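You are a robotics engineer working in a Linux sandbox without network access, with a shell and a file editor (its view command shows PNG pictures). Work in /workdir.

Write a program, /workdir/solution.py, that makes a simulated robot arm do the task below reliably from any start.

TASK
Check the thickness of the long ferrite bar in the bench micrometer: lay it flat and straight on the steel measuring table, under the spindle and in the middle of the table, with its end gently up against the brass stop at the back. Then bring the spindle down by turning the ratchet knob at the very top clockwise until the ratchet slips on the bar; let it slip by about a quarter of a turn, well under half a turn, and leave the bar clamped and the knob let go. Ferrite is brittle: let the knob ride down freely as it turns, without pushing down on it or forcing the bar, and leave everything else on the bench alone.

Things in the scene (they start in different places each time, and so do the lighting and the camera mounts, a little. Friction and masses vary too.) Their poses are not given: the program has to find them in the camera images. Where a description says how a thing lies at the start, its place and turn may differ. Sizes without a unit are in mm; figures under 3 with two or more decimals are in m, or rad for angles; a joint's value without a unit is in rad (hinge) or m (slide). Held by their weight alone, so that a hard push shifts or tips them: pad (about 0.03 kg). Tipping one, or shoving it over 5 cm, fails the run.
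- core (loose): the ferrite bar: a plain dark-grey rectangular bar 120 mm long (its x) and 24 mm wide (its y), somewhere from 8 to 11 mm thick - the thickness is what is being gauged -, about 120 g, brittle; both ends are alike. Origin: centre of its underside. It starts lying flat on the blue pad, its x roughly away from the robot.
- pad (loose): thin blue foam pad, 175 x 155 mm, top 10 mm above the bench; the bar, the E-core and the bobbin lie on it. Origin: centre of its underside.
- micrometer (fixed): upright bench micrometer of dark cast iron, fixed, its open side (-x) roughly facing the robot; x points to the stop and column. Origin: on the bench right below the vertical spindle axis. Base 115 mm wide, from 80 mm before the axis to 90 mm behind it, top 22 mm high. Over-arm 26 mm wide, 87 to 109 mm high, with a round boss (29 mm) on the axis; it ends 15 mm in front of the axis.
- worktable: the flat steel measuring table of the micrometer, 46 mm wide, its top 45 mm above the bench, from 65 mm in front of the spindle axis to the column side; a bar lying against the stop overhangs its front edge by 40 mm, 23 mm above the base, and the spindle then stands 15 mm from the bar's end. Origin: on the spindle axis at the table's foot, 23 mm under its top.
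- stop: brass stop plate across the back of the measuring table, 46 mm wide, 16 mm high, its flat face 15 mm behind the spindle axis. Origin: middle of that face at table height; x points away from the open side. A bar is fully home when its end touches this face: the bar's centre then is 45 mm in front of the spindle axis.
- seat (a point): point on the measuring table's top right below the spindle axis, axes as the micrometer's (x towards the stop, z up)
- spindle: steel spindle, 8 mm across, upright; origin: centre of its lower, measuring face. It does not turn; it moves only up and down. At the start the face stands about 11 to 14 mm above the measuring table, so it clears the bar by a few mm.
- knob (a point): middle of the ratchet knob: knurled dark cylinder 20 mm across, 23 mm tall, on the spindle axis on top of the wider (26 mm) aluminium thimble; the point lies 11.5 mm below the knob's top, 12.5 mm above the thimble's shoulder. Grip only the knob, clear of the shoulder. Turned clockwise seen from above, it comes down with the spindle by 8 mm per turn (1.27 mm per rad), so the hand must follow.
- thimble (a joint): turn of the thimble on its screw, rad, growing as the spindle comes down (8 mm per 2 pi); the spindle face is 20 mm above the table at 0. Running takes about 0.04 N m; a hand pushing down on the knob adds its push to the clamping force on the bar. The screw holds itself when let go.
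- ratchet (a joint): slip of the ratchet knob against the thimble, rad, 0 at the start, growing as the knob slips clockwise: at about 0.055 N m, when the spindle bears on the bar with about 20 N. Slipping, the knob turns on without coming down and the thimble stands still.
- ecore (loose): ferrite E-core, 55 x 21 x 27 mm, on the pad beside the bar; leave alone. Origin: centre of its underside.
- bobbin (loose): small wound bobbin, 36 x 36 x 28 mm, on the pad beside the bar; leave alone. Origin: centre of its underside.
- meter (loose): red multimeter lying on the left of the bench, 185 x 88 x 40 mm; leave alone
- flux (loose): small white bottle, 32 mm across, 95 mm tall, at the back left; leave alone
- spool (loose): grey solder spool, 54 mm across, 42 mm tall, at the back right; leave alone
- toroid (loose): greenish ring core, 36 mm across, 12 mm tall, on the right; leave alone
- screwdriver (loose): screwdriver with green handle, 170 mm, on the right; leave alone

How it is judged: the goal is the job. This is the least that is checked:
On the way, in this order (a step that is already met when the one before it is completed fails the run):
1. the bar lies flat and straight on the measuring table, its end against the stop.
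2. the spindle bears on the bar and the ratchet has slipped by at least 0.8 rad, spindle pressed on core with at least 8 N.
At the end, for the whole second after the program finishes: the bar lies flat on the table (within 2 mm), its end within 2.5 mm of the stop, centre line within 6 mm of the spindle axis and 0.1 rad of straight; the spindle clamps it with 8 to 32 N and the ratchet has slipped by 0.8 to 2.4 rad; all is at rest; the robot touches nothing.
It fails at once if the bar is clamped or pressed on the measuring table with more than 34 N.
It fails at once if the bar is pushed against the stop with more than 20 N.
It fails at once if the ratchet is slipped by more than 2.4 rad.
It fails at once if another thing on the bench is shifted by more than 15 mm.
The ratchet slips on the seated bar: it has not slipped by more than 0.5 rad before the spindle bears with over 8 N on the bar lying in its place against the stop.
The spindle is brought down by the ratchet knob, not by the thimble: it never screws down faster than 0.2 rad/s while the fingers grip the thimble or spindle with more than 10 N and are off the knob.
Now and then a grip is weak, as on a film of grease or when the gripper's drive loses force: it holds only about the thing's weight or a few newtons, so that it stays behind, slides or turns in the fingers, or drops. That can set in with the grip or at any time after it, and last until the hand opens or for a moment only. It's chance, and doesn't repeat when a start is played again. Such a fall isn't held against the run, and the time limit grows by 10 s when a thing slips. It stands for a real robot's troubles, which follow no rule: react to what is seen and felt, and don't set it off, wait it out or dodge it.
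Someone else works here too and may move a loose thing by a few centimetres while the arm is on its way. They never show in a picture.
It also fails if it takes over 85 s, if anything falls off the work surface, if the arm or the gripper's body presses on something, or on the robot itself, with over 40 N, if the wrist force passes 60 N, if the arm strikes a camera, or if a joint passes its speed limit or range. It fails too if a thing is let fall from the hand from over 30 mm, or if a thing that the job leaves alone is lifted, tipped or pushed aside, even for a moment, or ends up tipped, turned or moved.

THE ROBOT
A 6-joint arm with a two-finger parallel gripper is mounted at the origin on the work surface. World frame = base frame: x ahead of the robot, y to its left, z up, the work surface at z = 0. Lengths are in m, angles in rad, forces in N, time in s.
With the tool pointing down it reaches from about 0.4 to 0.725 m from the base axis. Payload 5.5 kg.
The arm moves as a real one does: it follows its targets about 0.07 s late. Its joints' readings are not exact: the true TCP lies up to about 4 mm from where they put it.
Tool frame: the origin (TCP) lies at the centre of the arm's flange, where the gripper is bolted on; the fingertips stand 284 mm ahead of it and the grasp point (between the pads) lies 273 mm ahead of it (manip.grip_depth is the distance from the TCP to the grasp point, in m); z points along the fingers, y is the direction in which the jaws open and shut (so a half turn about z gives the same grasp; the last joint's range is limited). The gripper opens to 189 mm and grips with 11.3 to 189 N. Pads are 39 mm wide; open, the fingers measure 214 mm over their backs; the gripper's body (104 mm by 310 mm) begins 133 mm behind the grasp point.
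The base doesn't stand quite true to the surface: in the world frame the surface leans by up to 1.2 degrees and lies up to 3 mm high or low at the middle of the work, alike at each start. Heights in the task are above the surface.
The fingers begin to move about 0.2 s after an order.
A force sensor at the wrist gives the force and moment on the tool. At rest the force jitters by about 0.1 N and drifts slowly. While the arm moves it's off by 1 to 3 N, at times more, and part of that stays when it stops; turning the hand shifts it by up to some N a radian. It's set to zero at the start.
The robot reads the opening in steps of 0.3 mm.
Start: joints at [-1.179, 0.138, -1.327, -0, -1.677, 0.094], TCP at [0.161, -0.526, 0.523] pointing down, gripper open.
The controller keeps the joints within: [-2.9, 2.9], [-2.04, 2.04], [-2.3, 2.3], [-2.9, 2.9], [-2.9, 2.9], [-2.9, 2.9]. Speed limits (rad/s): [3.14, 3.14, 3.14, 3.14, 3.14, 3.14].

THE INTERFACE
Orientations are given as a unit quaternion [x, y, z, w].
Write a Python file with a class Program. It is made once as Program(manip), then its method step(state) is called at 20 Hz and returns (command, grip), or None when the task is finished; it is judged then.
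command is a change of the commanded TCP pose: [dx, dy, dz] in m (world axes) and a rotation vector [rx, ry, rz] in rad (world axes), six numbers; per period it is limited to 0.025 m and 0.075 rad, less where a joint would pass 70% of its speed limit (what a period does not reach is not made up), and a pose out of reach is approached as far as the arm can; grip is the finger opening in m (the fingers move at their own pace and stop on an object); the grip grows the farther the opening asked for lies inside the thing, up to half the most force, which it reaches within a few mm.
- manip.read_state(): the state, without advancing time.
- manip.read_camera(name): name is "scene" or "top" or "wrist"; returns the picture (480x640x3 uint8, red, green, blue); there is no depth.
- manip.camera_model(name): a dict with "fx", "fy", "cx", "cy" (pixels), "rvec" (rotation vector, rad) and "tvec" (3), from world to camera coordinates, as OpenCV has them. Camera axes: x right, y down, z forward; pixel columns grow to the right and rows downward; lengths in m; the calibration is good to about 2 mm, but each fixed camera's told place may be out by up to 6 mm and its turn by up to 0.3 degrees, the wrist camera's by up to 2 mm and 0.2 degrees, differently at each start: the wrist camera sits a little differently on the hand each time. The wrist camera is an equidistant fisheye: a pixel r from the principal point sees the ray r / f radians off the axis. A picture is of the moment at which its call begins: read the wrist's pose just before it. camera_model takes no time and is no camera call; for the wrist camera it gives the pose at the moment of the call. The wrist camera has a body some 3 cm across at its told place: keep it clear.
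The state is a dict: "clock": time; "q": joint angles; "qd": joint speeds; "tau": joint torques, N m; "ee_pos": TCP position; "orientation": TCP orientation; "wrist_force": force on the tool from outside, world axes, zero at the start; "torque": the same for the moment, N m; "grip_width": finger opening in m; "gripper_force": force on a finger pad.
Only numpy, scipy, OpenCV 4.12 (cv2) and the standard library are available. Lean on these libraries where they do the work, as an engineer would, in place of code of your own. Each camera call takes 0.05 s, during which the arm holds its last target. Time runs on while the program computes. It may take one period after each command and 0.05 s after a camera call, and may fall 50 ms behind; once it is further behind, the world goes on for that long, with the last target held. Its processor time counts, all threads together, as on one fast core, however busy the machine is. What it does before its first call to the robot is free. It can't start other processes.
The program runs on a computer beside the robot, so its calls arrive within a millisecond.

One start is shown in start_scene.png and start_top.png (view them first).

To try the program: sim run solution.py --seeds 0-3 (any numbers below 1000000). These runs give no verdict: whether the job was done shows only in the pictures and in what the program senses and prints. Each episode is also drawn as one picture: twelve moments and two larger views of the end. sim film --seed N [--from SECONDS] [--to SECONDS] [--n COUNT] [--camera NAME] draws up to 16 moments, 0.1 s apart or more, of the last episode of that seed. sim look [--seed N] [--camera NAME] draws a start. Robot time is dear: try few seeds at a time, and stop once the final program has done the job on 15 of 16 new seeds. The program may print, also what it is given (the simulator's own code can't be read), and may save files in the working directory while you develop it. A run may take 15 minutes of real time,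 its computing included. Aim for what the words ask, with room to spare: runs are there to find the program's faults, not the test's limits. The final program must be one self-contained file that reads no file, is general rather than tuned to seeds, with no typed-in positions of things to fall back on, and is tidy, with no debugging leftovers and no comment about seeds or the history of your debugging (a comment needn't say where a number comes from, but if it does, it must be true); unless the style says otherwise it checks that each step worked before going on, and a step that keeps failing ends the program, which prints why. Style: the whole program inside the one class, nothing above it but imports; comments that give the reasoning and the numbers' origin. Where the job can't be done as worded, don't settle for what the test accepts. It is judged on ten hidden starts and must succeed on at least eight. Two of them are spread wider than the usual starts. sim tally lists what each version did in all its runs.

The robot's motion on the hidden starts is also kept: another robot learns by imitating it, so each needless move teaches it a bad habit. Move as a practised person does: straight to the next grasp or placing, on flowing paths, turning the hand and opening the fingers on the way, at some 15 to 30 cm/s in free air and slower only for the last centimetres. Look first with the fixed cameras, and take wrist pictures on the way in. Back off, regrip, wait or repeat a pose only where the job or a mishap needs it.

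View /workdir/start_scene.png

View /workdir/start_top.png

```bash
cd /workdir; ls -la; sim --help; sim run --help; sim film --help; sim look --help; nproc; python3 -V; python3 -c "import matplotlib; print(matplotlib.__version__)"
```

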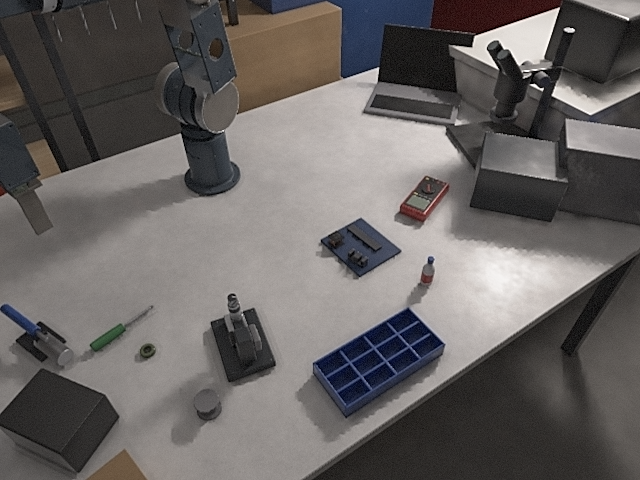

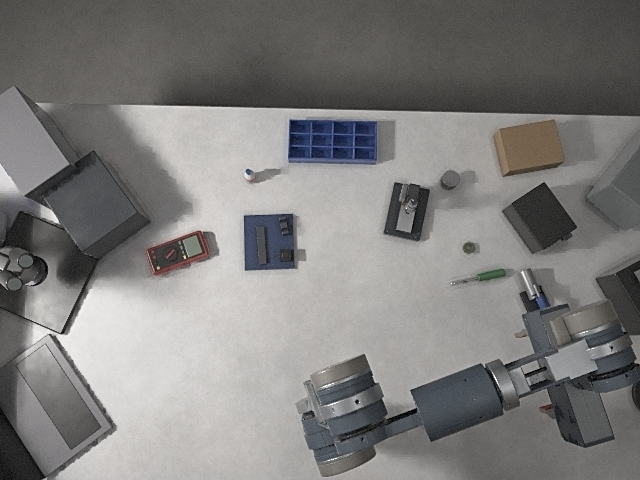

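```text
total 888
drwxr-xr-x  3 agent agent   4096 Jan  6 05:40 .
drwxr-xr-x 23 root  root    4096 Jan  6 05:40 ..
drwxr-xr-x  2 agent agent   4096 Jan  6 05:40 pics
-rw-r--r--  1 agent agent 459077 Jan  1  1970 start_scene.png
-rw-r--r--  1 agent agent 433080 Jan  1  1970 start_top.png
usage: sim [-h] {run,look,film,tally} ...

positional arguments:
  {run,look,film,tally}

options:
  -h, --help            show this help message and exit
usage: sim run [-h] [--seeds SEEDS] [--film] program

positional arguments:
  program

options:
  -h, --help     show this help message and exit
  --seeds SEEDS
  --film
usage: sim film [-h] [--seed SEED] [--from START] [--to STOP] [--n N]
                [--camera CAMERA]

options:
  -h, --help       show this help message and exit
  --seed SEED
  --from START
  --to STOP
  --n N
  --camera CAMERA
usage: sim look [-h] [--seed SEED] [--camera CAMERA]

options:
  -h, --help       show this help message and exit
  --seed SEED
  --camera CAMERA
4
Python 3.13.15
Traceback (most recent call last):
  File "<string>", line 1, in <module>
    import matplotlib; print(matplotlib.__version__)
    ^^^^^^^^^^^^^^^^^
ModuleNotFoundError: No module named 'matplotlib'
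```

```bash
cd /workdir; mkdir -p d; cat > probe0.py <<'E'
import numpy as np, cv2, pickle, time, os
class Program:
    def __init__(s, m):
        s.m=m
    def step(s, st):
        m=s.m
        print(st, m.grip_depth, [a for a in dir(m) if not a.startswith('_')])
        out={'st':st}
        for n in ('scene','top','wrist'):
            out[n]=(m.read_camera(n), m.camera_model(n)); print(n,out[n][1])
        k=len([f for f in os.listdir('d') if f.startswith('s')])
        pickle.dump(out,open(f'd/s{k}_{os.getpid()}.pkl','wb'))
        return None
E
sim run probe0.py --seeds 0-1; ls d pics; sim look --seed 0 --camera wrist
```

```text
seed 0: ran (1.45 s)
  peaks (forces smoothed over 0.04 s; joint_speed as a share of its limit): {'wrist_N': 0.06, 'joint_speed': 0.0}
  printed:
    {'clock': 0.0, 'q': array([-1.17940084e+00,  1.37992098e-01, -1.32780409e+00,  1.11592286e-04,
           -1.67669876e+00,  9.35950969e-02]), 'qd': array([ 5.21777366e-04, -2.93082841e-04, -7.04957106e-04, -4.31580118e-04,
           -1.05149741e-03,  5.73325286e-05]), 'tau': array([-1.16659513e-01, -5.43423767e+01,  4.42383809e+01, -3.35337799e+00,
           -2.64185669e-02,  3.84400430e-03]), 'ee_pos': array([ 0.16144772, -0.52584145,  0.52242771]), 'orientation': array([ 8.04185640e-01, -5.94378036e-01, -3.57609455e-04, -2.80579499e-04]), 'wrist_force': array([0., 0., 0.]), 'torque': array([-5.12905829e-05, -7.21674888e-04,  4.36548645e-04]), 'gripper_force': 0.0, 'grip_width': 0.18864} 0.2729 ['Unreachable', 'camera_model', 'grip_depth', 'read_camera', 'read_state']
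    scene {'fx': 490.1961314686877, 'fy': 490.1961314686877, 'cx': 317.2138010797091, 'cy': 245.91669794543685, 'rvec': array([ 2.12326572,  1.19167196, -0.47464063]), 'tvec': array([-0.332183  , -0.22856038,  1.63591532])}
    top {'fx': 637.8151660255784, 'fy': 637.8151660255784, 'cx': 314.4053132459621, 'cy': 238.35059900906913, 'rvec': array([ 2.1199866 , -2.13449789,  0.20349379]), 'tvec': array([0.04796559, 0.56363398, 1.87930757])}
    wrist {'fx': 371.64829954431775, 'fy': 371.64829954431775, 'cx': 319.4398611513174, 'cy': 237.18683251764486, 'rvec': array([-0.45917197,  3.05317166,  0.35640623]), 'tvec': array([-0.01494023,  0.50555948,  0.61463653])}
seed 1: ran (1.45 s)
  peaks (forces smoothed over 0.04 s; joint_speed as a share of its limit): {'wrist_N': 0.06, 'joint_speed': 0.0}
  printed:
    {'clock': 0.0, 'q': array([-1.17939851e+00,  1.37994234e-01, -1.32780734e+00,  1.09272006e-04,
           -1.67669810e+00,  9.36012626e-02]), 'qd': array([-6.04165226e-05,  1.17323247e-04, -5.80785186e-04, -1.16227901e-04,
            5.68566451e-04,  7.91927517e-04]), 'tau': array([-1.14572229e-01, -5.43549985e+01,  4.42431448e+01, -3.35194856e+00,
           -1.57822286e-02,  8.95728097e-03]), 'ee_pos': array([ 0.16144859, -0.52584138,  0.52242507]), 'orientation': array([ 8.04184427e-01, -5.94379675e-01, -3.60231010e-04, -2.80811629e-04]), 'wrist_force': array([0., 0., 0.]), 'torque': array([0.00836462, 0.00557609, 0.00315188]), 'gripper_force': 0.0, 'grip_width': 0.18864} 0.2729 ['Unreachable', 'camera_model', 'grip_depth', 'read_camera', 'read_state']
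    scene {'fx': 490.1961314686877, 'fy': 490.1961314686877, 'cx': 317.2138010797091, 'cy': 245.91669794543685, 'rvec': array([ 2.10927354,  1.15409257, -0.4724232 ]), 'tvec': array([-0.35043502, -0.21606333,  1.61782229])}
    top {'fx': 637.8151660255784, 'fy': 637.8151660255784, 'cx': 314.4053132459621, 'cy': 238.35059900906913, 'rvec': array([ 2.10097837, -2.14330994,  0.2025798 ]), 'tvec': array([0.0735724 , 0.55827104, 1.90025439])}
    wrist {'fx': 371.64829954431775, 'fy': 371.64829954431775, 'cx': 319.4398611513174, 'cy': 237.18683251764486, 'rvec': array([-0.45917197,  3.05317166,  0.35640623]), 'tvec': array([-0.01493904,  0.50555938,  0.61463744])}
2 run
d:
s0_863.pkl
s1_862.pkl

pics:
picture: /workdir/pics/look_1.png
```

```bash
cd /workdir; ls pics; cat > a0.py <<'E'
import pickle,glob,numpy as np,cv2
from scipy.spatial.transform import Rotation as R
np.set_printoptions(precision=4,suppress=True)
for f in sorted(glob.glob('d/s*.pkl')):
    o=pickle.load(open(f,'rb'))
    for n in ('scene','top','wrist'):
        c=o[n][1]; Rc=R.from_rotvec(c['rvec']).as_matrix(); p=-Rc.T@c['tvec']
        print(n,p,Rc[2])
    Rt=R.from_quat(o['st']['orientation']).as_matrix()
    print(Rt); print('cam in tool',Rt.T@(p-o['st']['ee_pos'])); print(Rt.T@Rc.T)
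E
python3 a0.py
```

View /workdir/pics/look_1.png

```text
look_1.png
scene [ 1.2794 -0.4147  0.9889] [-0.5941  0.388  -0.7046]
top [0.1915 0.0675 1.9715] [ 0.1885 -0.0026 -0.9821]
wrist [ 0.1716 -0.61    0.4817] [-0.0669  0.2203 -0.9731]
[[ 0.2934 -0.956  -0.0002]
 [-0.956  -0.2934  0.0009]
 [-0.0009 -0.     -1.    ]]
cam in tool [0.0834 0.015  0.0406]
[[ 0.0006 -0.9734 -0.2293]
 [ 1.      0.0008 -0.0007]
 [ 0.0009 -0.2293  0.9734]]
scene [ 1.2764 -0.3931  1.0272] [-0.5879  0.3609 -0.7239]
top [0.2091 0.0568 1.9506] [ 0.1837 -0.0066 -0.983 ]
wrist [ 0.1716 -0.61    0.4817] [-0.0669  0.2203 -0.9731]
[[ 0.2934 -0.956  -0.0002]
 [-0.956  -0.2934  0.0009]
 [-0.0009 -0.     -1.    ]]
cam in tool [0.0834 0.015  0.0406]
[[ 0.0006 -0.9734 -0.2293]
 [ 1.      0.0008 -0.0007]
 [ 0.0009 -0.2293  0.9734]]
```

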